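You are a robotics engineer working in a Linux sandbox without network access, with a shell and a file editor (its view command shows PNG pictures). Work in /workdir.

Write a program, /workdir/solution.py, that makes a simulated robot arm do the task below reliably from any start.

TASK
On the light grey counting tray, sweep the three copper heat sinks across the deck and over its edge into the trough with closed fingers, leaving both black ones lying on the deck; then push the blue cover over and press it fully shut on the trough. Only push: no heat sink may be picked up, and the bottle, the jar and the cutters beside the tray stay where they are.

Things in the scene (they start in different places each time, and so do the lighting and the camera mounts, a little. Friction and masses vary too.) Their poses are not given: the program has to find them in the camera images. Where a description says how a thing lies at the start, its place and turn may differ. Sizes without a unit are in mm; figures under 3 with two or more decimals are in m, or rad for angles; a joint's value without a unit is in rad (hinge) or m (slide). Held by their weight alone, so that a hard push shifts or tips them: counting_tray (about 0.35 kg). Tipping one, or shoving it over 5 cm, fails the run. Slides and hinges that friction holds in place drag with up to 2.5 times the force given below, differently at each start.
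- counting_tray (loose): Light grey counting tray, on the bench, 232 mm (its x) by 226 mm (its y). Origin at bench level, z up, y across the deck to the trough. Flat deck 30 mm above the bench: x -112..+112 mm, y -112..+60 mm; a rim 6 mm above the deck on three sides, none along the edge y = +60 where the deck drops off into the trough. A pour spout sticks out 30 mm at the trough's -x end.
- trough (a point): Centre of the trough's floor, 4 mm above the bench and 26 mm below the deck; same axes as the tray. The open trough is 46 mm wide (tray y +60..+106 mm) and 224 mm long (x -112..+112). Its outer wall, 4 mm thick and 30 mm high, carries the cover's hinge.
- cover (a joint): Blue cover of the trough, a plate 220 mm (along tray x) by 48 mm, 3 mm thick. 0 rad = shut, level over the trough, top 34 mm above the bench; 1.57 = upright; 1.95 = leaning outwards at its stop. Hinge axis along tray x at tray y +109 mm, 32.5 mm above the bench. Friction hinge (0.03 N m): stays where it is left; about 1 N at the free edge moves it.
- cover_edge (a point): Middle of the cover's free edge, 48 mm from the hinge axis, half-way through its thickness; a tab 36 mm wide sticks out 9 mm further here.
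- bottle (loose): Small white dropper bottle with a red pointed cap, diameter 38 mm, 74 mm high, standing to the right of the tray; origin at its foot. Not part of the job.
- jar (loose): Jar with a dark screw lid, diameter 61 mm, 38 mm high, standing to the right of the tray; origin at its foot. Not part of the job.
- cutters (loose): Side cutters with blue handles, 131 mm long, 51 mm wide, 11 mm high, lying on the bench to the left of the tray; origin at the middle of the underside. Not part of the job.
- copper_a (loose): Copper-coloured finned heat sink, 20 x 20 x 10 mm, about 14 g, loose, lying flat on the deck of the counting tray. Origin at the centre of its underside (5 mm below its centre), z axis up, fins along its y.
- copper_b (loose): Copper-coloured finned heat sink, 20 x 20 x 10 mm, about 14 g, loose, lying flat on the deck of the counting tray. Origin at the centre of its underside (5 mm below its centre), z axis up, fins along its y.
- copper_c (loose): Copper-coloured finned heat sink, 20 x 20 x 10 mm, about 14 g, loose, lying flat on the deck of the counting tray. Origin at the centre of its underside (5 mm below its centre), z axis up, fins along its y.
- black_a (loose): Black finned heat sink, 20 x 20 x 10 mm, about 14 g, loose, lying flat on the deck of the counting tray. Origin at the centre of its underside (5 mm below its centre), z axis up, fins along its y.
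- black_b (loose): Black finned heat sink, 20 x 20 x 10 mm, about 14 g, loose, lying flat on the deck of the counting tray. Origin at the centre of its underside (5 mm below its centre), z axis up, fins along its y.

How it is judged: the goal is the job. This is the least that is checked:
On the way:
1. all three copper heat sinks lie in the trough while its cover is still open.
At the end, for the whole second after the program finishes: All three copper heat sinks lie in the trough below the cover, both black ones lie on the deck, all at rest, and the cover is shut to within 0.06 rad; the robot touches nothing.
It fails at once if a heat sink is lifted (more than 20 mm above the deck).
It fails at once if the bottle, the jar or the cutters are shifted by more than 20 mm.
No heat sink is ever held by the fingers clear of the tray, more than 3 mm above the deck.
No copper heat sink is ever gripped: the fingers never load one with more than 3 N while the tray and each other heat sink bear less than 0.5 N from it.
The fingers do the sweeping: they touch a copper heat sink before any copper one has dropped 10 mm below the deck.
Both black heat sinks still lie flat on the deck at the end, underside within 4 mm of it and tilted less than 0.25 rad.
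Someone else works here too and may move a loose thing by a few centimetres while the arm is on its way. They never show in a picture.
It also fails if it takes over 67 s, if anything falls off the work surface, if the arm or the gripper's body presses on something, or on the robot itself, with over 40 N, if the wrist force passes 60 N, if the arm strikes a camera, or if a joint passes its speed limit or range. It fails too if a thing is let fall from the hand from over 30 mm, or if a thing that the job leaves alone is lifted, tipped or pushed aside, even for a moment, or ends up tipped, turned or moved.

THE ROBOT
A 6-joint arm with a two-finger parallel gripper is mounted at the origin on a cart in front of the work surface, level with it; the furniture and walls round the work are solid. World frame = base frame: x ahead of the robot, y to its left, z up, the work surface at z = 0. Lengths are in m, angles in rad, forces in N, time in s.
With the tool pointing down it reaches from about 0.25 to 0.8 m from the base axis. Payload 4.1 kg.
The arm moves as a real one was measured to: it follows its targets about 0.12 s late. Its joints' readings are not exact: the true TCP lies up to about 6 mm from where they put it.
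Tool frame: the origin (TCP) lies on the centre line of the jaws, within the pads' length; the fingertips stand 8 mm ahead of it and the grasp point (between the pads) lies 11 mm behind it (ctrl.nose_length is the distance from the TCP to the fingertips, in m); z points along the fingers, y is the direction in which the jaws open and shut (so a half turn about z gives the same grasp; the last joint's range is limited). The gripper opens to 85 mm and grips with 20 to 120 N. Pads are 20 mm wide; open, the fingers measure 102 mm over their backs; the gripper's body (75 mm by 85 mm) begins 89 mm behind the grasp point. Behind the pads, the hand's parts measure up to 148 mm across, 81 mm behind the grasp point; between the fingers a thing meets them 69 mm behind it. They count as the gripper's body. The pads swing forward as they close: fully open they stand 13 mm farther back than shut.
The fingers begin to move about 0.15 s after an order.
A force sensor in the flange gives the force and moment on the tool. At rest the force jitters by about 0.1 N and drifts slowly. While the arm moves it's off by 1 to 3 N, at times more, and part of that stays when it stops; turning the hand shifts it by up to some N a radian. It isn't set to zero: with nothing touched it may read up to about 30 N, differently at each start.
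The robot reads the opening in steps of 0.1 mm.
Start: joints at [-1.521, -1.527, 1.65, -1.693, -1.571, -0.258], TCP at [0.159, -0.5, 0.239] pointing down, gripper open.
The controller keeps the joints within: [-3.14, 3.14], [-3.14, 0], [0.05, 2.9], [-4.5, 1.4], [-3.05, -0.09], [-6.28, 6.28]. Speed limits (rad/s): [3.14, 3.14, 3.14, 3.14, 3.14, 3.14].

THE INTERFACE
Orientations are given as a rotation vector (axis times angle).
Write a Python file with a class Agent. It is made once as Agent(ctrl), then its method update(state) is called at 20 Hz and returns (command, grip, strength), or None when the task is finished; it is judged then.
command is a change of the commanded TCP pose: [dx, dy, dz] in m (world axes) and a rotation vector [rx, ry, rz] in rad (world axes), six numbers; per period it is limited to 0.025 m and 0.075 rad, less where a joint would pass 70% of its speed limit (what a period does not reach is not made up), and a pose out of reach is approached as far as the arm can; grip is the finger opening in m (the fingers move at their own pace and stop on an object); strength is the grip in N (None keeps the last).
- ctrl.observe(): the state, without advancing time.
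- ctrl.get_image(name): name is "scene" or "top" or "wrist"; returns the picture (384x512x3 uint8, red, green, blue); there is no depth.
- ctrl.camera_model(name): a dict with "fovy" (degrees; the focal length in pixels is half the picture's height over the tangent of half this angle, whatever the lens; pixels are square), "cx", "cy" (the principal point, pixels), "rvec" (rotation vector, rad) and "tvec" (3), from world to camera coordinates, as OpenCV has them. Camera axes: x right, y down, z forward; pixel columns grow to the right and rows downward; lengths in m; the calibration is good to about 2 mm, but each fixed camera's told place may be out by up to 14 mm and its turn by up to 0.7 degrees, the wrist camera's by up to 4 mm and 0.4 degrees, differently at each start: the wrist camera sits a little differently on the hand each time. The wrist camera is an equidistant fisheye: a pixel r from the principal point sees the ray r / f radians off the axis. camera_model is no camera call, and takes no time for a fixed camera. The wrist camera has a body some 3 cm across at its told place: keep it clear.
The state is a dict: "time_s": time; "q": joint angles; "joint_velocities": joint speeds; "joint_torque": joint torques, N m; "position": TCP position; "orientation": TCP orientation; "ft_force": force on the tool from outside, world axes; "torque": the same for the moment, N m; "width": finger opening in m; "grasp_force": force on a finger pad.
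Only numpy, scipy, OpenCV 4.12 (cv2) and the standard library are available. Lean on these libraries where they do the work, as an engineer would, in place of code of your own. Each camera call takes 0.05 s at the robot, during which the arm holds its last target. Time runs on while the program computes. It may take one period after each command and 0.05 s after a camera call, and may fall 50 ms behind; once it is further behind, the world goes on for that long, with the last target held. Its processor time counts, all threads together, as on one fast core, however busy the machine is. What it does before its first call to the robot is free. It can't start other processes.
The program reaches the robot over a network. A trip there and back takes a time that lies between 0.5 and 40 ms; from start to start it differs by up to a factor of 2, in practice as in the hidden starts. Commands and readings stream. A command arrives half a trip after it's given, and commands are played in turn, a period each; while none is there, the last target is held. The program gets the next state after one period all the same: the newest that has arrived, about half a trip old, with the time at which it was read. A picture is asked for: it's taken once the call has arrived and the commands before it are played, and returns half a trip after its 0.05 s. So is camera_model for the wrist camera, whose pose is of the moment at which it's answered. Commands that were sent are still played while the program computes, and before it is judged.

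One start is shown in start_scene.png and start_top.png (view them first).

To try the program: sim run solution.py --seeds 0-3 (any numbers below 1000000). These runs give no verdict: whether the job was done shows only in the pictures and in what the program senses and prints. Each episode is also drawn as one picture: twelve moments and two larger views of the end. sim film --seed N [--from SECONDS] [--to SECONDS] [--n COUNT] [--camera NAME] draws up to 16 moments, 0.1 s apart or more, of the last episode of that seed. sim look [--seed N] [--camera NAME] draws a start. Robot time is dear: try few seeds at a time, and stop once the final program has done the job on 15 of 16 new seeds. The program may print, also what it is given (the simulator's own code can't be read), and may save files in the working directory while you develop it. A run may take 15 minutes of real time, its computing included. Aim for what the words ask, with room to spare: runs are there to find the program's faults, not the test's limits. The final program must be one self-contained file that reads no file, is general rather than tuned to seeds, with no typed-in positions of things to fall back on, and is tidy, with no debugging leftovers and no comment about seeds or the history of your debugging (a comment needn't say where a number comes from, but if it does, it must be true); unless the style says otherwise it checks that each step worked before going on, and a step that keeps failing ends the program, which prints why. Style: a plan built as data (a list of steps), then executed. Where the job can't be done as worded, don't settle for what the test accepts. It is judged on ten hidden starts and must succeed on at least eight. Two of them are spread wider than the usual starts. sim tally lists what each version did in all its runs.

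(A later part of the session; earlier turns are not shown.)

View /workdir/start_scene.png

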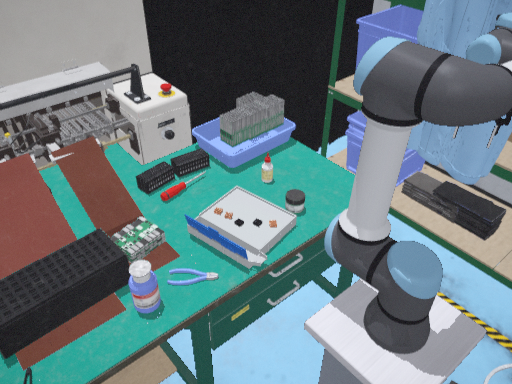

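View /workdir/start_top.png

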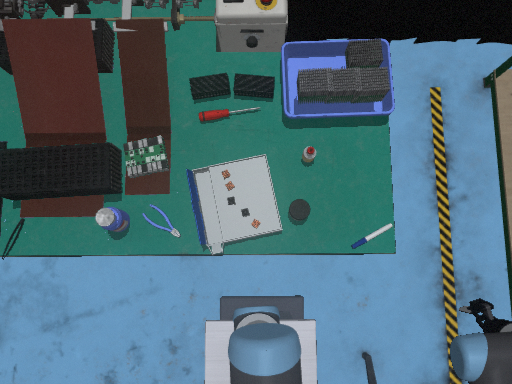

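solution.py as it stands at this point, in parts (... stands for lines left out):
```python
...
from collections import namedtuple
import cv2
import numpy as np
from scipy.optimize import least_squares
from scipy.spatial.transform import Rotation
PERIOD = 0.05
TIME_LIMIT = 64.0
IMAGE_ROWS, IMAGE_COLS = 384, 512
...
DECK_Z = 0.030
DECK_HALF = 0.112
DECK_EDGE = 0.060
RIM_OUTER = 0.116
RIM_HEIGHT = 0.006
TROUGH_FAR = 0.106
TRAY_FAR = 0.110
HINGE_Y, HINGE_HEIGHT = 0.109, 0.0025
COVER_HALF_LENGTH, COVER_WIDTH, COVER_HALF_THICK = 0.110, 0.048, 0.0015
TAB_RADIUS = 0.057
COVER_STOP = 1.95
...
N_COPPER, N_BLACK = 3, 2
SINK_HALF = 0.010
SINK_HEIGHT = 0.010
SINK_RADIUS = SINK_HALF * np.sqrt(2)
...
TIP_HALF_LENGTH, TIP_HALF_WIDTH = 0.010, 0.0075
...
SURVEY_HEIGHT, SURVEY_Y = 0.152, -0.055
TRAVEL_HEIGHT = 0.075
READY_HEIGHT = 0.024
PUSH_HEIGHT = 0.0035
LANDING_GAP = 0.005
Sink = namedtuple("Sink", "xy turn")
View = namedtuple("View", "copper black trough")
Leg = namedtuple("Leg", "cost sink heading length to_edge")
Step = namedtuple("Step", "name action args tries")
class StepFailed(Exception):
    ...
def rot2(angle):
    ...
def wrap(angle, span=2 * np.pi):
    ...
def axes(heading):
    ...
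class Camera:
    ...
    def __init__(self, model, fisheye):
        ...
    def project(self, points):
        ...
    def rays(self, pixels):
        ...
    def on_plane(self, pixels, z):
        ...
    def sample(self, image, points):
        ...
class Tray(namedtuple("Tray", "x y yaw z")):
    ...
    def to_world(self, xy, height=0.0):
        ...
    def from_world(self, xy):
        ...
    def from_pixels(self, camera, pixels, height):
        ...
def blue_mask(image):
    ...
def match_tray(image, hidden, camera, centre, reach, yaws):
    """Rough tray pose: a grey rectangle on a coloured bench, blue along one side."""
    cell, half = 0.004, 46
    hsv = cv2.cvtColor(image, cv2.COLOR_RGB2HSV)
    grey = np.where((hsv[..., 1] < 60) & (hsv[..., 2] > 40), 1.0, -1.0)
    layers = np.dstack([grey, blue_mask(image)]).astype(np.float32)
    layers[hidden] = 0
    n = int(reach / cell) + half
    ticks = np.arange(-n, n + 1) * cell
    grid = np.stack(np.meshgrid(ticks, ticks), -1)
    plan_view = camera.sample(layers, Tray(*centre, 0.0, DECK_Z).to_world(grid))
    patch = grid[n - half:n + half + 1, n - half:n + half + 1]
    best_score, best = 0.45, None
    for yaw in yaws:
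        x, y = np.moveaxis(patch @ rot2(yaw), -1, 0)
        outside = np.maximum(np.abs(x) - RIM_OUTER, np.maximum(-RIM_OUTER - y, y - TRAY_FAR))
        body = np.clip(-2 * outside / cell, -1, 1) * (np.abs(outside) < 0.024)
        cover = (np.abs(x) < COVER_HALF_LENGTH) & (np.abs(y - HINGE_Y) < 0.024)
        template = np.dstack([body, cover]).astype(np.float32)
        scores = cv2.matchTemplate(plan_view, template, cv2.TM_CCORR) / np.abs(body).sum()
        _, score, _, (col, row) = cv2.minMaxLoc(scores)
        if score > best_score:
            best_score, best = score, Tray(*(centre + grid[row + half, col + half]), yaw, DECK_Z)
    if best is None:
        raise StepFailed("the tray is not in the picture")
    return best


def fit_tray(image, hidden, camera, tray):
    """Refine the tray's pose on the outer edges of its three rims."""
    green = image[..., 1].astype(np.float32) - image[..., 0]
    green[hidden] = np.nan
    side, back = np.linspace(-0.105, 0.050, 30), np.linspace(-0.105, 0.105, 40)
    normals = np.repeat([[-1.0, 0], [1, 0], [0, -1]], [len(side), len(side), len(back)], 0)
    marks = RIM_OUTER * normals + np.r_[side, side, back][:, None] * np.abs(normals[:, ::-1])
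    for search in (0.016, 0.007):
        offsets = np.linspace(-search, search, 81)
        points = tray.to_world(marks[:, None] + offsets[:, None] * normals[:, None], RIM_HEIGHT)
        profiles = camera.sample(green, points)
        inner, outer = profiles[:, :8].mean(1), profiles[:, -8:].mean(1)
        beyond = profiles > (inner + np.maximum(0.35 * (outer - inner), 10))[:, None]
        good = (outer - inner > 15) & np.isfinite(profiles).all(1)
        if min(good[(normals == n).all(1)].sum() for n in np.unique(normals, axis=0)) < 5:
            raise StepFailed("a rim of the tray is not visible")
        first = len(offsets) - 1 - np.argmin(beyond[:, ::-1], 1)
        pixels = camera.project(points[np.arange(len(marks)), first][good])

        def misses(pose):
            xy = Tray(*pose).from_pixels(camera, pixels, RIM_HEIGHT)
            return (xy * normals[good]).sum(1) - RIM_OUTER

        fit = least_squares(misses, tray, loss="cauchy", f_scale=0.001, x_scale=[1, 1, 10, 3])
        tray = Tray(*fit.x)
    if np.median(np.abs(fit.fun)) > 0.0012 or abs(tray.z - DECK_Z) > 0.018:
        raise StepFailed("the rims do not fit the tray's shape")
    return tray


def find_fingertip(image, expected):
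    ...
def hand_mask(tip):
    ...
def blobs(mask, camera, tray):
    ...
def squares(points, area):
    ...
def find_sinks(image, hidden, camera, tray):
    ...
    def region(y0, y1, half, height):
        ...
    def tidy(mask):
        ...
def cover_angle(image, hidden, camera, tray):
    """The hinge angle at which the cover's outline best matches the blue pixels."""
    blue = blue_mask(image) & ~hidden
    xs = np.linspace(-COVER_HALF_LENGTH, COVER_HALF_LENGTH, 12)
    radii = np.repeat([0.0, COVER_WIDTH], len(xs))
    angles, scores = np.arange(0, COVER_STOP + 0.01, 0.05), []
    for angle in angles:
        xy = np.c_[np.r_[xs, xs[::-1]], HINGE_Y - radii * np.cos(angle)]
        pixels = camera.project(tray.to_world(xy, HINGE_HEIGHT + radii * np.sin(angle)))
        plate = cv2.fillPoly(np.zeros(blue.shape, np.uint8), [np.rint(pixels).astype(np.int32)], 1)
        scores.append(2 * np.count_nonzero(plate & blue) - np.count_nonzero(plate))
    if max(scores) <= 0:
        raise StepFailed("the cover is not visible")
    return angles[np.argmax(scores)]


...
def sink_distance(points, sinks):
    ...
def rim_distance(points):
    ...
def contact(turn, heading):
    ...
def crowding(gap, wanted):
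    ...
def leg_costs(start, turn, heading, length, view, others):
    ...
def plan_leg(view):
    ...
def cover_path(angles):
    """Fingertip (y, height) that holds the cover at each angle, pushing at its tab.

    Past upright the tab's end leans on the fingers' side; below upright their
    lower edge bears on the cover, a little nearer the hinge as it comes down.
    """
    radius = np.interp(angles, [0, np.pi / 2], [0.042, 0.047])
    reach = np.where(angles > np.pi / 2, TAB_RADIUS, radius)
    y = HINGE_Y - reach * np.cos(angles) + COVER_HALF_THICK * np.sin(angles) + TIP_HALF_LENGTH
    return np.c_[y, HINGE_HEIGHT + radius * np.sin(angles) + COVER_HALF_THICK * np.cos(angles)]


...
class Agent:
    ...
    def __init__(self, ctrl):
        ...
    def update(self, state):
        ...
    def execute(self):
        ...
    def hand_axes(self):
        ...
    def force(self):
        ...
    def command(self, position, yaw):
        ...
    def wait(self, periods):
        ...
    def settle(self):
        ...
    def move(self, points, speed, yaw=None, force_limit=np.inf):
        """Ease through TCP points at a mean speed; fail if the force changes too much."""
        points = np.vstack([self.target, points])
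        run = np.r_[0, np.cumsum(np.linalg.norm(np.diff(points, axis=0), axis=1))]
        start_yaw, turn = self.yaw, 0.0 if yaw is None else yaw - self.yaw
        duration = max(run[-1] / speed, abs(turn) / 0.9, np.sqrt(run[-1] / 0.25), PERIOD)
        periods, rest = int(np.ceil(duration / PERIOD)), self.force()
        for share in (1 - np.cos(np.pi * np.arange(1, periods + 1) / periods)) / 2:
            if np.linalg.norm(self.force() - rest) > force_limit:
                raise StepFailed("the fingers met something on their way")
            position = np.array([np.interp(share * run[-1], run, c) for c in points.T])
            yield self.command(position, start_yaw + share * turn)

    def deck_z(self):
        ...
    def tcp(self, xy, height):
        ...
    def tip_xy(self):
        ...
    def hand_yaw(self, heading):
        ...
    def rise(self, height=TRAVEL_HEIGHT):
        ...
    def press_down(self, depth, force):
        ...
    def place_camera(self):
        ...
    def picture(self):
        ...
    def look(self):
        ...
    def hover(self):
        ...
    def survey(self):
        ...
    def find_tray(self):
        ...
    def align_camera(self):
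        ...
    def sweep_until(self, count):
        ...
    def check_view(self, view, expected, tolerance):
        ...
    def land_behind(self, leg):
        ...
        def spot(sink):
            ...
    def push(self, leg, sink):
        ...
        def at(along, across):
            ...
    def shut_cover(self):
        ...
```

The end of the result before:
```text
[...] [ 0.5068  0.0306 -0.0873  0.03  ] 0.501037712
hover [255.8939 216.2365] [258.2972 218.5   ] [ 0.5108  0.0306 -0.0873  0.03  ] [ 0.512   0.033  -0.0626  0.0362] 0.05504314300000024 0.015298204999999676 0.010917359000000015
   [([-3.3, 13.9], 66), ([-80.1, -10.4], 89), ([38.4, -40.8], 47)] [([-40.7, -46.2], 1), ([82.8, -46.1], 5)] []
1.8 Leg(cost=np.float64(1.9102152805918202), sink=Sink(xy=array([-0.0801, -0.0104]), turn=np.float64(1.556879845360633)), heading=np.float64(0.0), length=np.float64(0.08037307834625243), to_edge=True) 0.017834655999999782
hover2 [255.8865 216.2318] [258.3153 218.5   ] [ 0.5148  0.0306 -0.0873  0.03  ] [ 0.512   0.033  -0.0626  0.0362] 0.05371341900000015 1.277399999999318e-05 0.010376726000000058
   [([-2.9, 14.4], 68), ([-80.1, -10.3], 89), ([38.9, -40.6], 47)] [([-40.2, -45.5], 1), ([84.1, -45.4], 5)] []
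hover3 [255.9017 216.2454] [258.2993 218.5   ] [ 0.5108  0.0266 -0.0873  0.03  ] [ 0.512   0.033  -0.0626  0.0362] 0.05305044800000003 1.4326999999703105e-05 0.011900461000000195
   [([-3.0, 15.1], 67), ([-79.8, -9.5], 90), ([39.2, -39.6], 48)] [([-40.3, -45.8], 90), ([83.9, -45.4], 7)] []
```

```bash
cd /workdir; cat > dbg_tail.py <<'E'

import pickle,time,os
_A=Agent
def _f(ss): return [(np.round(s.xy*1000,1).tolist(),round(np.degrees(wrap(s.turn,np.pi/2)))) for s in ss]
_pl=plan_leg
def plan_leg(v):
    l=_pl(v);print(f'   leg cost {l.cost:.1f} {_f([l.sink])} h {np.degrees(l.heading):.0f} len {l.length*1000:.0f} {l.to_edge}');return l
class Agent(_A):
    def __init__(s,c):
        s.L=[];s.I=[];s.id=f'{os.getpid()}_{int(time.time()*100)%10**7}';print('id',s.id);_A.__init__(s,c)
    def picture(s):
        im=yield from _A.picture(s)
        s.I.append((s.state['time_s'],im,s.wrist.axes.copy(),s.wrist.origin.copy(),None if s.tray is None else tuple(s.tray),s.hidden,s.wrist.focal,s.wrist.centre));return im
    def look(s):
        v=yield from _A.look(s)
        tip=s.tip_xy();h=s.yaw-s.hand_yaw(0);a,l=axes(h)
        if v.copper:
            k=min(v.copper,key=lambda c:np.linalg.norm(c.xy-tip-.02*a));d=k.xy-tip
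            print(f"     {s.state['time_s']:.1f} look {_f([k])} rel ahead {d@a*1000:.1f} left {d@l*1000:.1f} skew {np.degrees(wrap(k.turn-h,np.pi/2)):.0f} nb {len(v.black)}")
        return v
    def survey(s):
        try: yield from _A.survey(s)
        finally:
            if s.view: print(f"  {s.state['time_s']:.1f} tray {np.round(np.array(s.tray)*1000,1)} cover {s.cover:.2f} C {_f(s.view.copper)} B {_f(s.view.black)} T {[np.round(t*1000).tolist() for t in s.view.trough]}")
    def press_down(s,*a):
        z=yield from _A.press_down(s,*a)
        print(f"   {s.state['time_s']:.1f} touch z {z*1000:.1f} now {(s.state['position'][2]-.008)*1000:.1f} cam z {s.tray.z*1000:.1f}");return z
    def update(s,st):
        r=_A.update(s,st);s.L.append((st,s.target.copy()))
        if r is None: pickle.dump((s.L,s.I),open(f'd/r_{s.id}.pkl','wb'))
        return r
E
cat > go.sh <<'E'
cat solution.py dbg_tail.py > dbg.py; sim run dbg.py --seeds $1
E
sh go.sh 0-1
```

```text
seed 0: ran (46.98 s, 0.19 s of it while the program computed)
  peaks (forces smoothed over 0.04 s; joint_speed as a share of its limit): {'wrist_N': 22.79, 'joint_speed': 0.24}
  printed:
    id 1201_2283513
      3.5 tray [ 506.8  -28.  -240.8   33.6] cover 1.95 C [([-41.2, 10.6], -12), ([43.5, -17.0], 26), ([79.9, -46.9], 2)] B [([-80.5, 8.8], -3), ([2.4, -52.8], 39)] T []
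       leg cost 1.9 [([-41.2, 10.6], -12)] h -5 len 60 True
         4.6 look [([-39.6, 11.2], -12)] rel ahead 27.0 left -1.6 skew -7 nb 2
       6.5 touch z 33.7 now 33.4 cam z 33.6
         6.8 look [([-39.1, 11.2], -13)] rel ahead 26.2 left -0.4 skew -8 nb 1
         8.0 look [([-36.5, 46.8], -4)] rel ahead 20.6 left 1.5 skew 1 nb 1
    sweep copper heat sink 1: try 1 failed: a heat sink has moved
      9.6 tray [ 506.9  -28.  -240.1   33.5] cover 1.95 C [([-38.5, 45.3], -5), ([43.6, -17.2], 28), ([79.7, -46.5], 3)] B [([-80.4, 9.2], -1), ([2.5, -53.1], 38)] T []
       leg cost 1.6 [([-38.5, 45.3], -5)] h -5 len 25 True
         10.7 look [([-36.3, 45.7], -5)] rel ahead 25.6 left -2.1 skew 0 nb 1
         11.5 look [([-36.6, 45.6], -5)] rel ahead 24.9 left 0.2 skew 0 nb 1
      14.1 tray [ 507.   -27.9 -240.2   33.5] cover 1.95 C [([43.8, -17.4], 27), ([79.8, -46.4], 3)] B [([-80.2, 9.1], -2), ([2.4, -53.1], 39)] T [[-20.0, 78.0]]
       leg cost 2.1 [([79.8, -46.4], 3)] h 0 len 116 True
         15.2 look [([80.1, -46.2], 6)] rel ahead 25.8 left -0.3 skew 6 nb 2
         16.0 look [([80.3, -46.1], 5)] rel ahead 26.1 left -0.2 skew 5 nb 2
         17.1 look [([80.7, -10.5], -1)] rel ahead 20.6 left -1.6 skew -1 nb 2
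         18.1 look [([80.2, 25.0], 0)] rel ahead 20.5 left -1.4 skew -0 nb 1
      21.1 tray [ 506.9  -27.9 -240.    33.6] cover 1.95 C [([43.5, -17.2], 26)] B [([-80.2, 9.1], -2), ([2.3, -53.1], 38)] T [[-20.0, 78.0], [73.0, 67.0]]
       leg cost 2.2 [([43.5, -17.2], 26)] h 5 len 88 True
         22.2 look [([44.1, -16.7], 27)] rel ahead 28.4 left -0.7 skew 22 nb 2
         23.0 look [([44.4, -16.7], 27)] rel ahead 28.0 left -0.3 skew 22 nb 2
         23.9 look [([45.4, 2.7], -6)] rel ahead 19.3 left -7.5 skew -11 nb 1
         25.0 look [([41.1, 22.9], 5)] rel ahead 20.5 left 2.2 skew 0 nb 1
      28.2 tray [ 507.   -28.  -241.1   33.6] cover 1.95 C [] B [([-80.1, 9.2], -1), ([2.4, -52.8], 38)] T [[-20.0, 78.0], [23.0, 77.0], [73.0, 68.0]]
       34.6 touch z 38.1 now 37.6 cam z 33.6
      37.7 tray [ 487.  -104.  -241.1   30. ] cover 1.95 C [] B [([-80.1, 9.2], -1), ([2.4, -52.8], 38)] T [[-20.0, 78.0], [23.0, 77.0], [73.0, 68.0]]
    shut the cover: try 1 failed: a rim of the tray is not visible
    shut the cover: try 2 failed: a rim of the tray is not visible
      38.1 tray [ 487.9 -104.3 -240.8   33.4] cover 1.95 C [] B [([-30.1, -100.5], -9), ([-52.8, -94.9], -3)] T []
       44.1 touch z 34.1 now 33.7 cam z 33.4
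      45.6 tray [ 488.  -104.1 -242.1   33.3] cover 1.95 C [] B [([2.4, -5.9], 38)] T []
    shut the cover: try 3 failed: 1 black heat sinks seen on the deck
    Stopped: could not shut the cover.
seed 1: ran (43.81 s, 0.21 s of it while the program computed)
  peaks (forces smoothed over 0.04 s; joint_speed as a share of its limit): {'wrist_N': 13.26, 'joint_speed': 0.26}
  printed:
    id 1200_2283510
      4.7 tray [572.9  91.6 224.9  33.4] cover 1.85 C [([-1.3, 0.8], 26), ([-84.1, -25.3], 10), ([-41.6, -53.3], 5)] B [([39.2, -26.0], -12), ([84.0, -34.6], -11)] T []
       leg cost 2.1 [([-84.1, -25.3], 10)] h 5 len 96 True
         5.8 look [([-82.9, -24.6], 10)] rel ahead 26.4 left -1.3 skew 5 nb 2
       7.7 touch z 33.9 now 33.7 cam z 33.4
         8.0 look [([-82.6, -24.5], 10)] rel ahead 25.9 left -0.3 skew 5 nb 2
         9.2 look [([-85.4, 10.8], 5)] rel ahead 20.4 left -1.6 skew 0 nb 2
         10.2 look [([-88.8, 46.0], 5)] rel ahead 20.4 left -1.6 skew 0 nb 1
      12.8 tray [573.   91.6 226.2  33.5] cover 1.85 C [([-1.3, 0.6], 26), ([-41.5, -53.3], 6)] B [([39.1, -26.1], -14), ([83.8, -34.6], -10)] T [[-90.0, 71.0]]
       leg cost 2.1 [([-1.3, 0.6], 26)] h 5 len 70 True
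         13.8 look [([-0.5, 0.9], 26)] rel ahead 28.1 left -0.8 skew 21 nb 2
         14.6 look [([-0.5, 1.0], 25)] rel ahead 28.0 left -0.0 skew 20 nb 2
         15.4 look [([0.0, 21.0], -2)] rel ahead 19.9 left -6.4 skew -7 nb 1
      18.8 tray [573.   91.6 226.4  33.5] cover 1.85 C [([-41.6, -53.2], 5)] B [([39.0, -26.2], -13), ([83.9, -34.5], -12)] T [[-19.0, 78.0], [-90.0, 71.0]]
       leg cost 2.1 [([-41.6, -53.2], 5)] h 5 len 124 True
         19.9 look [([-40.6, -52.4], 5)] rel ahead 25.8 left -1.0 skew 0 nb 2
         20.7 look [([-40.3, -52.5], 5)] rel ahead 24.8 left -0.3 skew 0 nb 2
         21.8 look [([-43.4, -17.3], 5)] rel ahead 20.4 left -0.3 skew 0 nb 2
         22.8 look [([-46.5, 18.0], 5)] rel ahead 20.4 left -0.3 skew 0 nb 2
      25.9 tray [573.   91.7 226.4  33.5] cover 1.85 C [] B [([39.1, -26.2], -13), ([83.9, -34.6], -10)] T [[-19.0, 78.0], [-59.0, 73.0], [-89.0, 71.0]]
    shut the cover: try 1 failed: the fingers felt nothing below them
      34.5 tray [582.8  47.9 213.   33.6] cover 1.60 C [] B [([38.6, -26.1], -15), ([83.7, -34.8], -12)] T [[-19.0, 78.0], [-59.0, 73.0], [-89.0, 71.0]]
       40.0 touch z 38.5 now 38.2 cam z 33.6
      42.2 tray [594.8   3.9 265.4  30. ] cover 1.60 C [] B [([38.6, -26.1], -15), ([83.7, -34.8], -12)] T [[-19.0, 78.0], [-59.0, 73.0], [-89.0, 71.0]]
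    shut the cover: try 2 failed: a rim of the tray is not visible
    shut the cover: try 3 failed: the cover is not visible
    Stopped: could not shut the cover.
seed 0 drawn, picture: /workdir/pics/film_7_0.png
seed 1 drawn, picture: /workdir/pics/film_7_1.png
2 run
```

```bash
cd /workdir; sim film --seed 0 --from 29 --to 35 --n 12; cat > fl.py <<'E'
import pickle,sys,glob,numpy as np
from solution import *
L,I=pickle.load(open(glob.glob(f'd/r_{sys.argv[1]}*')[0],'rb'));a,b=map(float,sys.argv[2:4])
T=Tray(*[i for i in I if i[0]<=a][-1][4]);f0=None
for st,t in L[::int(sys.argv[4]) if len(sys.argv)>4 else 1]:
    if a<=st['time_s']<=b:
        f=st['ft_force'];f0=f if f0 is None else f0;f=f-f0
        print(f"{st['time_s']:.2f}",np.round(T.from_world(st['position'][:2])*1000,1),round((st['position'][2]-.008-T.z)*1000,1),np.round(f[:2]@rot2(T.yaw),1),round(f[2],1))
E
python3 fl.py 1201 29 35 2;python3 fl.py 1200 26.8 33 2
```

```text
picture: /workdir/pics/part_0_0.png
29.02 [ 0.5 62.5] 108.1 [0. 0.] 0.0
29.12 [ 0.5 86.9] 98.9 [0.3 0. ] -0.2
29.22 [  0.4 109. ] 90.6 [ 0.1 -0.8] -1.3
29.32 [  0.3 127.1] 83.8 [-1.  -0.4] -0.2
29.42 [  0.2 140.3] 78.8 [-0.4 -0.4] 0.0
29.52 [  0.2 147.7] 76.1 [-1.4  0.5] -0.6
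29.62 [  0.2 150. ] 74.5 [-1.  -0.4] -0.8
29.72 [  0.3 150.4] 71.1 [-0.8 -0.5] -0.4
29.82 [  0.3 150.4] 65.1 [-1.1  0.3] -0.2
29.92 [  0.3 150.4] 57.9 [-0.5 -0. ] -0.6
30.02 [  0.2 150.4] 51.3 [-0.5 -0.4] -1.1
30.12 [  0.2 150.4] 47.2 [-0.7 -0.4] -0.6
30.22 [  0.2 150.2] 45.9 [-0.5 -0.5] -0.1
30.32 [  0.2 149.5] 45.7 [-0.6 -0.2] -0.3
30.42 [  0.2 147.9] 45.7 [-0.1 -0.1] -0.6
30.52 [  0.2 145.6] 45.7 [-0.3 -0.3] -0.5
30.62 [  0.2 142.5] 45.8 [-0.6  1.4] -0.1
30.72 [1.000e-01 1.388e+02] 46.5 [-1.3  1.3] -1.8
30.82 [  0.2 134.5] 47.6 [-0.6  0.8] -1.4
30.92 [  0.2 129.6] 48.6 [-0.7  0.7] -1.7
31.02 [  0.2 124.2] 49.2 [-0.6  1. ] -1.7
31.12 [1.000e-01 1.183e+02] 49.2 [-0.4  0.7] -1.5
31.22 [  0.3 112.4] 48.5 [-0.2  1.5] 0.9
31.32 [  0.4 106.6] 46.9 [-0.4  2.1] 1.3
31.42 [  0.3 100.8] 44.3 [-0.5  1.3] 0.9
31.52 [ 0.3 95.6] 41.1 [-1.   1.3] 1.4
31.62 [ 0.3 91. ] 37.3 [-0.7  0.6] 1.2
31.72 [ 0.3 87.2] 33.3 [-0.9  2.3] 1.7
31.82 [ 0.3 84.2] 29.2 [-0.2  2.1] 2.7
31.92 [ 0.4 81.8] 25.2 [-0.9  2. ] 2.9
32.02 [ 0.4 80.1] 21.6 [-0.6  1.7] 4.3
32.12 [ 0.5 79. ] 18.5 [-0.8  1.1] 4.3
32.22 [ 0.5 78.2] 16.0 [-0.7  0.6] 5.0
32.32 [ 0.5 77.7] 14.3 [-0.6 -0.1] 5.2
32.42 [ 0.5 77.5] 13.3 [-0.9 -0.2] 5.5
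32.52 [ 0.6 77.3] 12.5 [-1.1 -0.7] 5.8
32.62 [ 0.6 77. ] 10.9 [-0.4 -2.4] 6.2
32.72 [ 0.6 76.8] 10.2 [-0.7 -2.1] 6.1
32.82 [ 0.6 76.7] 10.0 [-0.7 -2.1] 6.5
32.92 [ 0.6 76.7] 10.0 [-0.9 -2.3] 6.2
33.02 [ 0.6 76.7] 10.0 [-1.3 -2.2] 6.3
33.12 [ 0.6 76.7] 10.0 [-0.8 -1.9] 6.6
33.22 [ 0.6 76.7] 10.0 [-0.9 -2. ] 6.8
33.32 [ 0.6 76.7] 10.0 [-0.8 -2.5] 6.6
33.42 [ 0.6 76.7] 10.0 [-0.8 -2.2] 6.3
33.52 [ 0.6 76.7] 10.0 [-0.8 -2.1] 6.1
33.62 [ 0.6 76.7] 10.0 [-0.9 -2.3] 6.2
33.72 [ 0.6 76.7] 10.0 [-0.5 -2. ] 6.5
33.82 [ 0.6 76.7] 9.7 [-0.6 -2.3] 6.7
33.92 [ 0.6 76.7] 8.9 [-0.9 -3.5] 7.0
34.02 [ 0.6 76.6] 8.2 [-1.1 -3.3] 6.6
34.12 [ 0.6 76.6] 7.4 [-0.5 -3.2] 6.1
34.22 [ 0.6 76.6] 6.5 [-0.9 -3.2] 5.3
34.32 [ 0.6 76.6] 5.7 [-0.2 -3.1] 4.6
34.42 [ 0.6 76.6] 4.9 [-0.5 -3.5] 5.1
34.52 [ 0.6 76.6] 4.1 [-2.3 -3.5] 12.6
34.62 [ 0.8 76.6] 3.9 [-7.  -3.7] 23.9
34.72 [ 0.3 76.8] 4.9 [-0.5 -0.5] -1.4
34.82 [ 0.  76.9] 11.8 [-0.9 -0.2] -1.0
34.92 [ 0.3 76.9] 20.0 [-0.6 -0.1] -0.6
26.82 [ 0.2 87.1] 99.2 [0. 0.] 0.0
26.92 [  0.2 109.2] 91.0 [0.5 1. ] 0.3
27.02 [1.000e-01 1.274e+02] 84.1 [0.9 1. ] 0.6
27.12 [ -0.  140.5] 79.2 [0.4 0.9] 0.4
27.22 [-1.000e-01  1.479e+02] 76.4 [0.9 0.5] -0.1
27.32 [ -0.  150.1] 74.9 [0.7 0.2] 0.6
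27.42 [1.000e-01 1.505e+02] 71.4 [0.8 0.4] 0.7
27.52 [1.000e-01 1.506e+02] 65.5 [0.6 0.4] 1.1
27.62 [  0.  150.6] 58.2 [1.  0.6] 0.6
27.72 [ -0.  150.6] 51.7 [0.7 1. ] -0.1
27.82 [-1.000e-01  1.505e+02] 47.6 [0.6 0.6] 0.1
27.92 [-1.000e-01  1.504e+02] 46.2 [0.5 0.9] -0.1
28.02 [ -0.  149.6] 46.1 [0.7 0.9] 0.5
28.12 [ -0.  148.1] 46.0 [0.9 1. ] 0.3
28.22 [ -0.  145.7] 46.0 [1.  1.6] -0.2
28.32 [ -0.  142.6] 46.2 [1.  0.7] -0.1
28.42 [ -0.  138.9] 46.9 [0.4 0.8] -0.3
28.52 [ -0.  134.7] 48.0 [1.  1.9] -0.4
28.62 [-1.000e-01  1.298e+02] 48.9 [0.6 2. ] -1.0
28.72 [ -0.  124.3] 49.6 [0.7 1.9] -0.6
28.82 [ -0.  118.5] 49.6 [0.8 2.2] -0.1
28.92 [1.000e-01 1.126e+02] 48.8 [0.5 2.2] 1.0
29.02 [1.000e-01 1.066e+02] 47.1 [1.  2.1] 1.2
29.12 [1.000e-01 1.009e+02] 44.6 [1.1 2.4] 1.0
29.22 [ 0.1 95.7] 41.4 [0.5 2.7] 1.4
29.32 [ 0.1 91.2] 37.7 [0.3 1.8] 1.4
29.42 [ 0.1 87.3] 33.6 [0.9 2.2] 1.3
29.52 [ 0.1 84.2] 29.5 [0.8 2. ] 1.2
29.62 [ 0.1 82. ] 25.5 [0.7 2.2] 1.6
29.72 [ 0.1 80.3] 21.8 [0.6 2.3] 2.0
29.82 [ 0.1 79.2] 18.6 [0.5 2.4] 1.5
29.92 [ 0.1 78.4] 16.1 [0.6 2. ] 2.2
30.02 [ 0.1 78. ] 14.3 [0.4 2.4] 1.6
30.12 [ 0.1 77.9] 13.3 [0.3 2.5] 2.1
30.22 [ 0.1 77.7] 12.5 [0.7 3. ] 2.0
30.32 [ 0.1 77.4] 10.9 [0.3 2.7] 1.9
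30.42 [ 0.  77.3] 10.1 [1.  2.8] 1.8
30.52 [ 0.1 77.3] 10.0 [1.  2.7] 1.9
30.62 [ 0.1 77.3] 10.0 [0.8 2.8] 2.5
30.72 [ 0.1 77.3] 9.6 [1.2 3.1] 2.1
30.82 [ 0.1 77.3] 8.9 [0.9 2.5] 2.1
30.92 [ 0.1 77.3] 8.1 [1.  2.2] 2.1
31.02 [ 0.1 77.3] 7.3 [0.6 2.5] 2.1
31.12 [ 0.1 77.3] 6.5 [0.6 2.4] 1.9
31.22 [ 0.1 77.3] 5.7 [0.6 2.6] 2.4
31.32 [ 0.1 77.3] 4.9 [0.5 2.5] 2.2
31.42 [ 0.1 77.3] 4.1 [0.9 2.2] 2.4
31.52 [ 0.1 77.3] 3.3 [0.6 2.1] 2.5
31.62 [ 0.1 77.3] 2.5 [0.3 2.7] 2.0
31.72 [ 0.1 77.3] 1.7 [0.1 2.4] 1.9
31.82 [ 0.1 77.3] 0.9 [0.1 2.6] 2.4
31.92 [ 0.1 77.3] 0.1 [0.8 2.7] 1.8
32.02 [ 0.1 77.3] -0.7 [0.7 2.8] 2.0
32.12 [ 0.1 77.3] -1.5 [0.6 2.4] 1.5
32.22 [-0.  77.3] -1.8 [1.  1.9] -0.6
32.32 [-0.3 77.2] 2.6 [0.1 1.5] -2.3
32.42 [-0.2 77.1] 15.2 [0.3 1.4] -1.3
32.52 [ 0.  77.1] 33.3 [0.9 0.4] -0.7
32.62 [ 0.2 77. ] 52.3 [0.3 0.8] -0.2
32.72 [ 0.3 77. ] 67.0 [0.4 0.6] 1.1
32.82 [ 0.3 77. ] 73.9 [1.2 1.3] -0.1
32.92 [-0.  75.2] 76.3 [1.1 1.6] -0.7
```

View /workdir/pics/part_0_0.png

```bash
cd /workdir; sim film --seed 1 --from 27.8 --to 30.5 --n 12 --camera wrist
```

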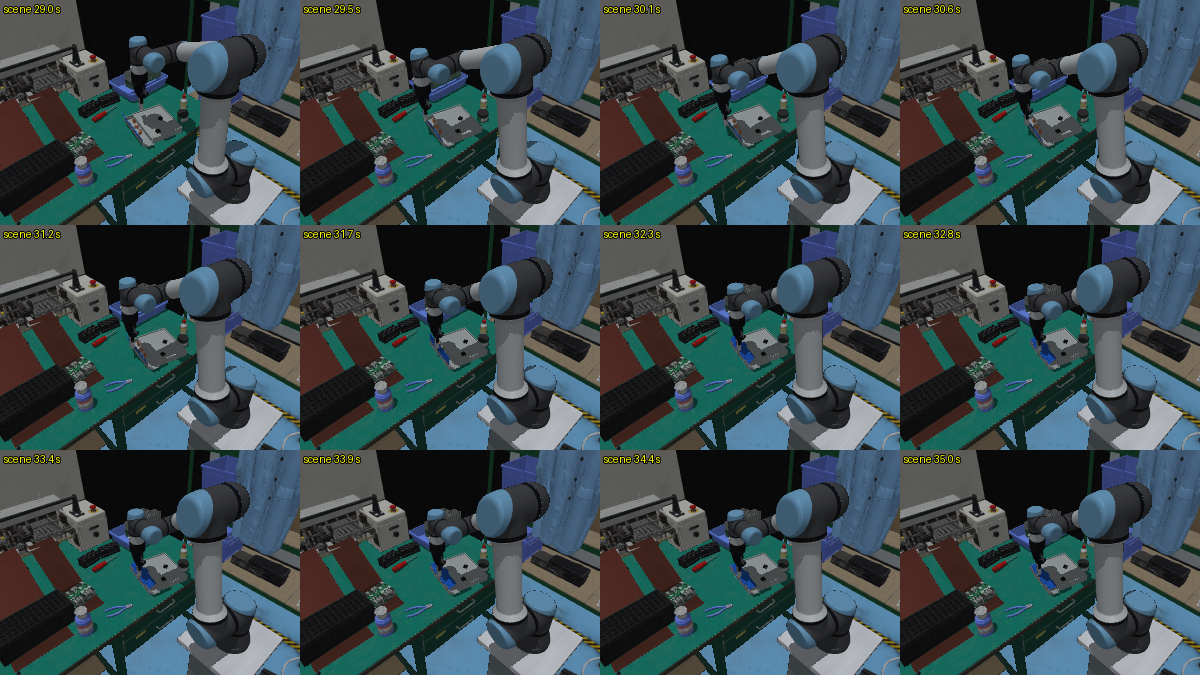

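```text
picture: /workdir/pics/part_1_1.png
```

View /workdir/pics/part_1_1.png

```bash
cd /workdir; cat > sh.py <<'E'
import pickle,sys,glob,numpy as np,cv2
ims=[]
for a in sys.argv[1:]:
    k,t0,t1=a.split(':')
    L,I=pickle.load(open(glob.glob(f'd/r_{k}*')[0],'rb'))
    for i in I:
        if float(t0)<=i[0]<=float(t1): ims.append(cv2.putText(i[1].copy(),f'{k} {i[0]:.1f}',(5,375),0,.6,(255,255,0),1))
while len(ims)%4: ims.append(ims[0]*0)
cv2.imwrite('m.png',np.vstack([np.hstack(ims[i:i+4]) for i in range(0,len(ims),4)])[...,::-1])
E
python3 sh.py 1201:7.5:8.5 1201:27:47 1200:34:35
```

View /workdir/m.png

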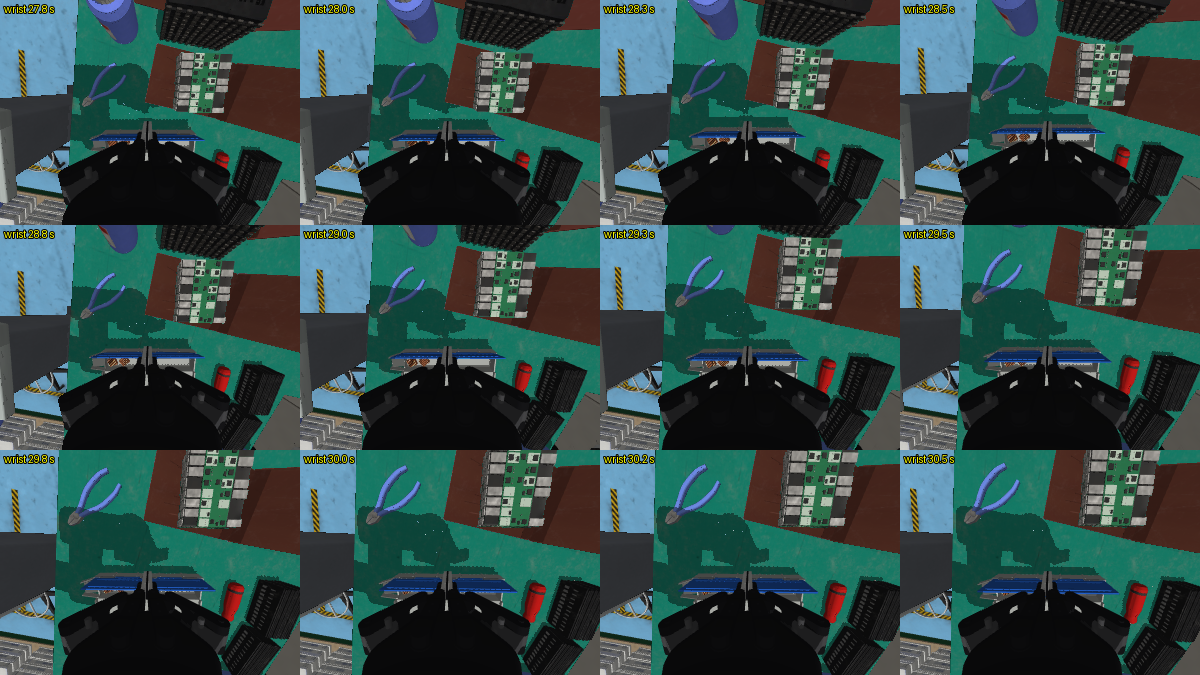

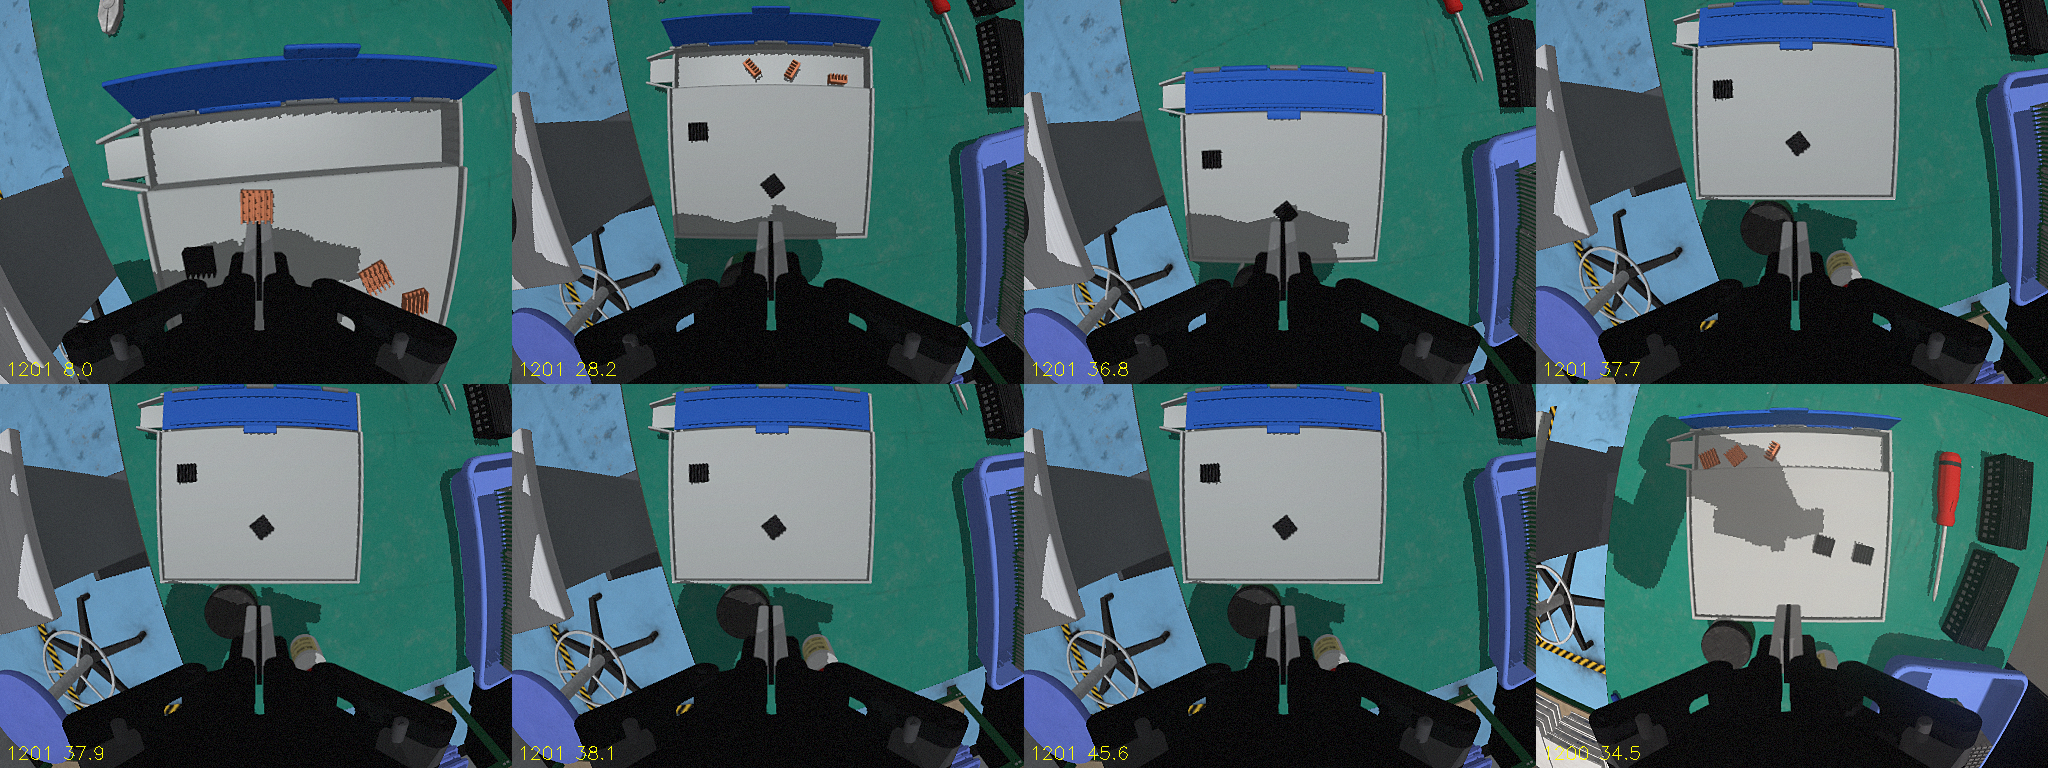

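```bash
cd /workdir; python3 - <<'E'
s=open('solution.py').read()
s=s.replace("""    grey = np.where((hsv[..., 1] < 60) & (hsv[..., 2] > 40), 1.0, -1.0)
    layers = np.dstack([grey, blue_mask(image)]).astype(np.float32)
""","""    blue = blue_mask(image)
    grey = np.where((hsv[..., 1] < 60) & (hsv[..., 2] > 40), 1.0, blue - 1.0)
    layers = np.dstack([grey, blue]).astype(np.float32)
""")
s=s.replace("(np.abs(y - HINGE_Y) < 0.024)","(y > DECK_EDGE) & (y < HINGE_Y + 0.024)")
s=s.replace("""        body = np.clip(-2 * outside / cell, -1, 1) * (np.abs(outside) < 0.024)""","""        body = np.clip(-2 * outside / cell, -1, 1) * (np.abs(outside) < 0.024)""")
s=s.replace("""        if min(good[(normals == n).all(1)].sum() for n in np.unique(normals, axis=0)) < 5:
""","""        if np.bincount(rim[good], minlength=3).min() < 8:
""")
s=s.replace("""    normals = np.repeat([[-1.0, 0], [1, 0], [0, -1]], [len(side), len(side), len(back)], 0)
""","""    rim = np.repeat([0, 1, 2], [len(side), len(side), len(back)])
    normals = np.array([[-1.0, 0], [1, 0], [0, -1]])[rim]
""")
s=s.replace("""    if np.median(np.abs(fit.fun)) > 0.0012 or abs(tray.z - DECK_Z) > 0.018:
""","""    agreeing = np.bincount(rim[good][np.abs(fit.fun) < 0.0015], minlength=3)
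    if agreeing.min() < 8 or abs(tray.z - DECK_Z) > 0.018:
""")
s=s.replace("radius = np.interp(angles, [0, np.pi / 2], [0.042, 0.047])","radius = np.interp(angles, [0, 0.8, 1.2, 1.57, 1.75, 1.95], [0.043, 0.047, 0.0505, 0.0535, 0.0545, 0.053])")
open('solution.py','w').write(s)
E
cat > exp_tail.py <<'E'

class Agent(Agent):
    def __init__(s,c):
        super().__init__(c); s.plan=s.plan[:2]+[Step('exp',s.exp,(),1)]
    def exp(s):
        yield from s.survey()
        t0=s.tray
        for a0,a1 in STAGES:
            path=cover_path(np.linspace(a0,a1,40));outside=path[0,0]+.006
            yield from s.move(s.tcp((0,outside),.075),.18,s.hand_yaw(0))
            yield from s.move(s.tcp((0,outside),path[0,1]),.05,force_limit=6)
            yield from s.wait(8)
            print('start',s.state['time_s'])
            yield from s.move([s.tcp((0,y),h) for y,h in path],SPEED,force_limit=12)
            yield from s.wait(8)
            yield from s.move(s.target+s.tray.to_world((0,.004))-s.tray.to_world((0,0))+(0,0,.003),.04)
            yield from s.wait(8)
            yield from s.rise()
            yield from s.survey()
            print('SLIP',np.round(t0.from_world(np.array(s.tray[:2]))*1000,1))
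E
(cat solution.py dbg_tail.py exp_tail.py; echo "SPEED=.015;STAGES=[(1.95,.6)]") > e.py; sim run e.py --seeds 0-1
```

```text
seed 0: ran (9.89 s, 0.19 s of it while the program computed)
  peaks (forces smoothed over 0.04 s; joint_speed as a share of its limit): {'wrist_N': 15.17, 'joint_speed': 0.24}
  printed:
    id 1348_2304333
      3.5 tray [ 506.8  -28.  -240.8   33.6] cover 1.95 C [([-41.2, 10.6], -12), ([43.5, -17.0], 26), ([79.9, -46.9], 2)] B [([-80.5, 8.8], -3), ([2.4, -52.8], 39)] T []
    start 5.6833
    exp: try 1 failed: the fingers met something on their way
    Stopped: could not exp.
seed 1: ran (16.5 s, 0.14 s of it while the program computed)
  peaks (forces smoothed over 0.04 s; joint_speed as a share of its limit): {'wrist_N': 2.77, 'joint_speed': 0.24}
  printed:
    id 1349_2304333
      4.7 tray [572.9  91.6 224.9  33.4] cover 1.85 C [([-1.3, 0.8], 26), ([-84.1, -25.3], 10), ([-41.6, -53.3], 4)] B [([39.0, -26.0], -16), ([84.0, -34.7], -11)] T []
    start 6.8167
      15.1 tray [581.5  53.  221.6  33.6] cover 1.60 C [([-1.3, 0.6], 26), ([-84.0, -25.2], 10), ([-41.5, -53.0], 4)] B [([38.9, -26.3], -13), ([84.0, -34.8], -10)] T []
    SLIP [ -0.2 -39.6]
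    Done: copper in the trough, black on the deck, cover shut.
seed 0 drawn, picture: /workdir/pics/film_9_0.png
seed 1 drawn, picture: /workdir/pics/film_9_1.png
2 run
```

```bash
cd /workdir; python3 fl.py 1348 5.4 9.9 2;python3 fl.py 1349 6.5 13.5 3; sim film --seed 1 --from 7.5 --to 12.5 --n 16 --camera wrist
```

```text
5.48 [-10.7 143.1] 54.8 [0. 0.] 0.0
5.58 [-10.7 143.1] 54.7 [ 0.  -0.2] -0.0
5.68 [-10.6 143.1] 54.7 [ 0.2 -0.1] 0.2
5.78 [-10.6 143.1] 54.7 [ 0.  -0.3] -0.1
5.88 [-10.6 143. ] 54.7 [ 0.1 -0.2] 0.1
5.98 [-10.6 142.8] 54.7 [-0.3 -0.1] 0.1
6.08 [-10.6 142.5] 54.7 [-0.1  0.4] -0.5
6.18 [-10.6 142. ] 54.7 [-0.1  0.2] -0.2
6.28 [-10.6 141.4] 54.7 [-0.5  0.2] -0.7
6.38 [-10.6 140.6] 54.7 [0.  0.4] -0.4
6.48 [-10.6 139.8] 54.7 [-0.3  0.4] -0.2
6.58 [-10.6 138.7] 54.7 [-0.1  0.5] -0.2
6.68 [-10.6 137.7] 54.8 [0.3 1.6] -0.8
6.78 [-10.6 136.5] 55.1 [-0.7  1.4] -1.3
6.88 [-10.6 135.2] 55.7 [-0.3  1.6] -1.4
6.98 [-10.5 133.9] 56.3 [-0.5  1.4] -1.3
7.08 [-10.5 132.4] 57.0 [0.2 1.4] -1.7
7.18 [-10.5 130.8] 57.7 [-0.5  1.7] -1.3
7.28 [-10.4 129.1] 58.4 [0.3 1.6] -1.5
7.38 [-10.4 127.3] 59.0 [0.3 1. ] -1.4
7.48 [-10.2 125.5] 59.5 [0.3 2.1] -0.1
7.58 [-10.2 123.4] 59.7 [0.4 2.1] -0.1
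7.68 [-10.2 121.3] 59.8 [-0.4  1.7] 0.2
7.78 [-10.1 119.1] 59.7 [0.1 2.4] -0.5
7.88 [-10.  116.9] 59.7 [-0.1  1.6] 1.3
7.98 [ -9.9 114.7] 59.5 [-0.2  2.2] 2.7
8.08 [ -9.7 112.5] 59.3 [0.  3.8] 6.0
8.18 [ -9.4 110.4] 59.1 [-0.3  4.3] 10.3
8.28 [ -9.1 108.3] 58.9 [-0.7  5.6] 14.9
8.38 [ -9.6 106.8] 60.0 [-0.6  0.4] -1.3
8.48 [-10.  106.2] 66.7 [ 0.  -0.2] -0.7
8.58 [ -9.7 106.2] 74.9 [-0.1  0.2] -0.7
6.57 [ -3.9 147.6] 54.8 [0. 0.] 0.0
6.72 [ -3.8 147.6] 54.6 [-0.2 -0.3] 0.2
6.87 [ -3.8 147.6] 54.6 [-0.2 -0.2] 0.2
7.02 [ -3.8 147.5] 54.6 [ 0.1 -0.2] 0.6
7.17 [ -3.8 147.2] 54.6 [-0.4 -0.3] 0.2
7.32 [ -3.8 146.6] 54.6 [-0.7 -0.3] 0.7
7.47 [ -3.8 145.6] 54.6 [-0.8 -0.2] 0.5
7.62 [ -3.8 144.3] 54.6 [-0.9  0.5] -0.4
7.77 [ -3.7 142.7] 54.6 [-0.4  0.1] 0.4
7.92 [ -3.7 140.9] 55.0 [-1.  -0.1] -0.2
8.07 [ -3.7 139. ] 55.9 [-0.6  0.7] -0.2
8.22 [ -3.6 136.8] 56.9 [-0.4  0.7] -0.9
8.37 [ -3.7 134.5] 57.9 [-1.2  0.9] -0.5
8.52 [ -3.6 131.9] 58.8 [-1.1  1.2] -0.7
8.67 [ -3.6 128.9] 59.3 [-1.   1.3] -0.9
8.82 [ -3.5 125.8] 59.5 [-1.   0.7] -0.7
8.97 [ -3.5 122.5] 59.4 [-0.7  1. ] -0.8
9.12 [ -3.3 119.1] 59.2 [-0.8  1.2] 1.4
9.27 [ -3.3 115.7] 58.6 [-0.4  1.9] 0.8
9.42 [ -3.2 112.3] 57.7 [-0.7  1.6] 0.9
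9.57 [ -3.2 109. ] 56.6 [-0.4  1.3] 1.4
9.72 [ -3.1 105.8] 55.3 [-0.4  1.5] 1.4
9.87 [ -3.  102.7] 53.7 [-0.7  1.1] 0.9
10.02 [-3.  99.8] 52.0 [-0.6  1.7] 0.9
10.17 [-3.  97.1] 50.1 [-0.4  1.7] 2.3
10.32 [-2.9 94.6] 48.1 [-0.4  1.3] 1.6
10.47 [-2.9 92.4] 46.1 [-0.3  1.6] 1.4
10.62 [-2.9 90.5] 44.1 [0.1 1.5] 1.1
10.77 [-2.8 88.7] 42.1 [-0.6  1. ] 1.1
10.92 [-2.8 87.2] 40.3 [-0.3  1.4] 1.0
11.07 [-2.8 85.9] 38.7 [-0.5  1.3] 1.2
11.22 [-2.8 84.8] 37.2 [-0.6  1.2] 1.7
11.37 [-2.7 84. ] 36.0 [-0.2  1.7] 1.9
11.52 [-2.7 83.3] 34.9 [-0.2  1.4] 2.1
11.67 [-2.7 82.8] 34.1 [-0.6  1.3] 1.4
11.82 [-2.7 82.5] 33.6 [-0.7  1.5] 1.5
11.97 [-2.7 82.3] 33.3 [-0.5  1.3] 1.7
12.12 [-2.7 82.3] 33.3 [-0.7  1.5] 2.1
12.27 [-2.7 82.3] 33.3 [-0.6  1.5] 1.7
12.42 [-2.8 82.5] 33.4 [-0.7 -1.1] 0.1
12.57 [-2.8 85.3] 35.6 [-0.4 -0.1] 0.3
12.72 [-2.8 86. ] 36.1 [-0.9 -0.1] 0.1
12.87 [-2.9 86. ] 36.1 [-0.8 -0.2] -0.1
13.02 [-3.  86.1] 37.9 [-0.9 -0.9] -1.1
13.17 [-3. 86.] 51.9 [-0.5  0.4] -0.3
13.32 [-2.7 86. ] 70.8 [-0.1  0.3] 0.4
13.47 [-2.7 85.6] 78.1 [-0.3  0.4] -0.2
picture: /workdir/pics/part_2_1.png
```

```bash
cd /workdir; sed -i 's/radius = np.interp(angles, .*/radius = np.interp(angles, [0, 0.7, 1.57, 1.95], [0.042, 0.042, 0.049, 0.050])/' solution.py
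sed -i 's/np.sqrt(run\[-1\] \/ 0.25), PERIOD)/np.sqrt(run[-1] \/ 0.5), PERIOD)/' solution.py
sed -i 's/path\[0,0\]+.006/path[0,0]+.028/' exp_tail.py
(cat solution.py dbg_tail.py exp_tail.py; echo "SPEED=.2;STAGES=[(1.95,.7)]") > e.py; sim run e.py --seeds 0-3
```

```text
seed 0: ran (9.99 s, 0.19 s of it while the program computed)
  peaks (forces smoothed over 0.04 s; joint_speed as a share of its limit): {'wrist_N': 3.36, 'joint_speed': 0.24}
  printed:
    id 1433_2313599
      3.5 tray [ 506.8  -28.  -240.8   33.6] cover 1.95 C [([-41.2, 10.6], -12), ([43.5, -17.0], 26), ([79.9, -46.9], 2)] B [([-80.5, 8.8], -3), ([2.4, -52.8], 39)] T []
    start 5.8333
      8.6 tray [ 504.8  -36.7 -242.7   33.7] cover 0.85 C [([-41.3, 10.5], -12), ([43.8, -17.1], 27), ([80.3, -46.6], 3)] B [([-80.1, 8.9], -1), ([2.4, -52.9], 37)] T []
    SLIP [ 0.2 -8.9]
    Done: copper in the trough, black on the deck, cover shut.
seed 1: ran (11.08 s, 0.14 s of it while the program computed)
  peaks (forces smoothed over 0.04 s; joint_speed as a share of its limit): {'wrist_N': 3.01, 'joint_speed': 0.24}
  printed:
    id 1435_2313599
      4.6 tray [572.9  91.6 225.1  33.4] cover 1.85 C [([-1.1, 0.5], 26), ([-84.1, -25.3], 10), ([-41.7, -53.1], 5)] B [([39.1, -26.2], -12), ([84.1, -34.8], -11)] T []
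    start 6.9667
      9.7 tray [574.3  85.8 222.5  33.5] cover 0.80 C [([-1.3, 0.7], 27), ([-84.1, -25.2], 8), ([-41.5, -53.3], 6)] B [([39.1, -26.1], -14), ([84.1, -34.7], -9)] T []
    SLIP [ 0.1 -6. ]
    Done: copper in the trough, black on the deck, cover shut.
seed 2: ran (10.06 s, 0.21 s of it while the program computed)
  peaks (forces smoothed over 0.04 s; joint_speed as a share of its limit): {'wrist_N': 3.43, 'joint_speed': 0.26}
  printed:
    id 1439_2313606
      3.6 tray [ 566.3 -123.5 -210.    32.4] cover 1.85 C [([-43.3, -8.1], -18), ([43.7, -6.4], 38), ([81.9, -18.5], -4)] B [([-81.8, -3.6], -15), ([-0.5, -8.1], -43)] T []
    start 5.95
      8.7 tray [ 565.8 -125.1 -210.2   32.3] cover 0.70 C [([43.9, -6.5], 38), ([-43.3, -8.3], -19), ([81.4, -18.3], 1)] B [([-81.7, -3.5], -16), ([-0.6, -8.1], -41)] T []
    SLIP [-0.1 -1.6]
    Done: copper in the trough, black on the deck, cover shut.
seed 3: ran (10.28 s, 0.17 s of it while the program computed)
  peaks (forces smoothed over 0.04 s; joint_speed as a share of its limit): {'wrist_N': 2.72, 'joint_speed': 0.27}
  printed:
    id 1443_2313666
      3.8 tray [568.5 -85.8  40.6  35.1] cover 1.70 C [([-0.5, -13.6], -29), ([-85.2, -24.5], -12), ([-40.1, -46.9], -36)] B [([79.2, 13.5], -16), ([40.0, -9.3], -2)] T []
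    start 6.1667
      8.9 tray [568.4 -86.1  40.4  35.2] cover 0.75 C [([-0.5, -13.7], -29), ([-85.3, -24.3], -12), ([-39.6, -46.6], -35)] B [([79.3, 13.4], -16), ([39.9, -8.9], -5)] T []
    SLIP [-0.1 -0.3]
    Done: copper in the trough, black on the deck, cover shut.
seed 0 drawn, picture: /workdir/pics/film_13_0.png
seed 1 drawn, picture: /workdir/pics/film_13_1.png
seed 2 drawn, picture: /workdir/pics/film_13_2.png
seed 3 drawn, picture: /workdir/pics/film_13_3.png
4 run
```

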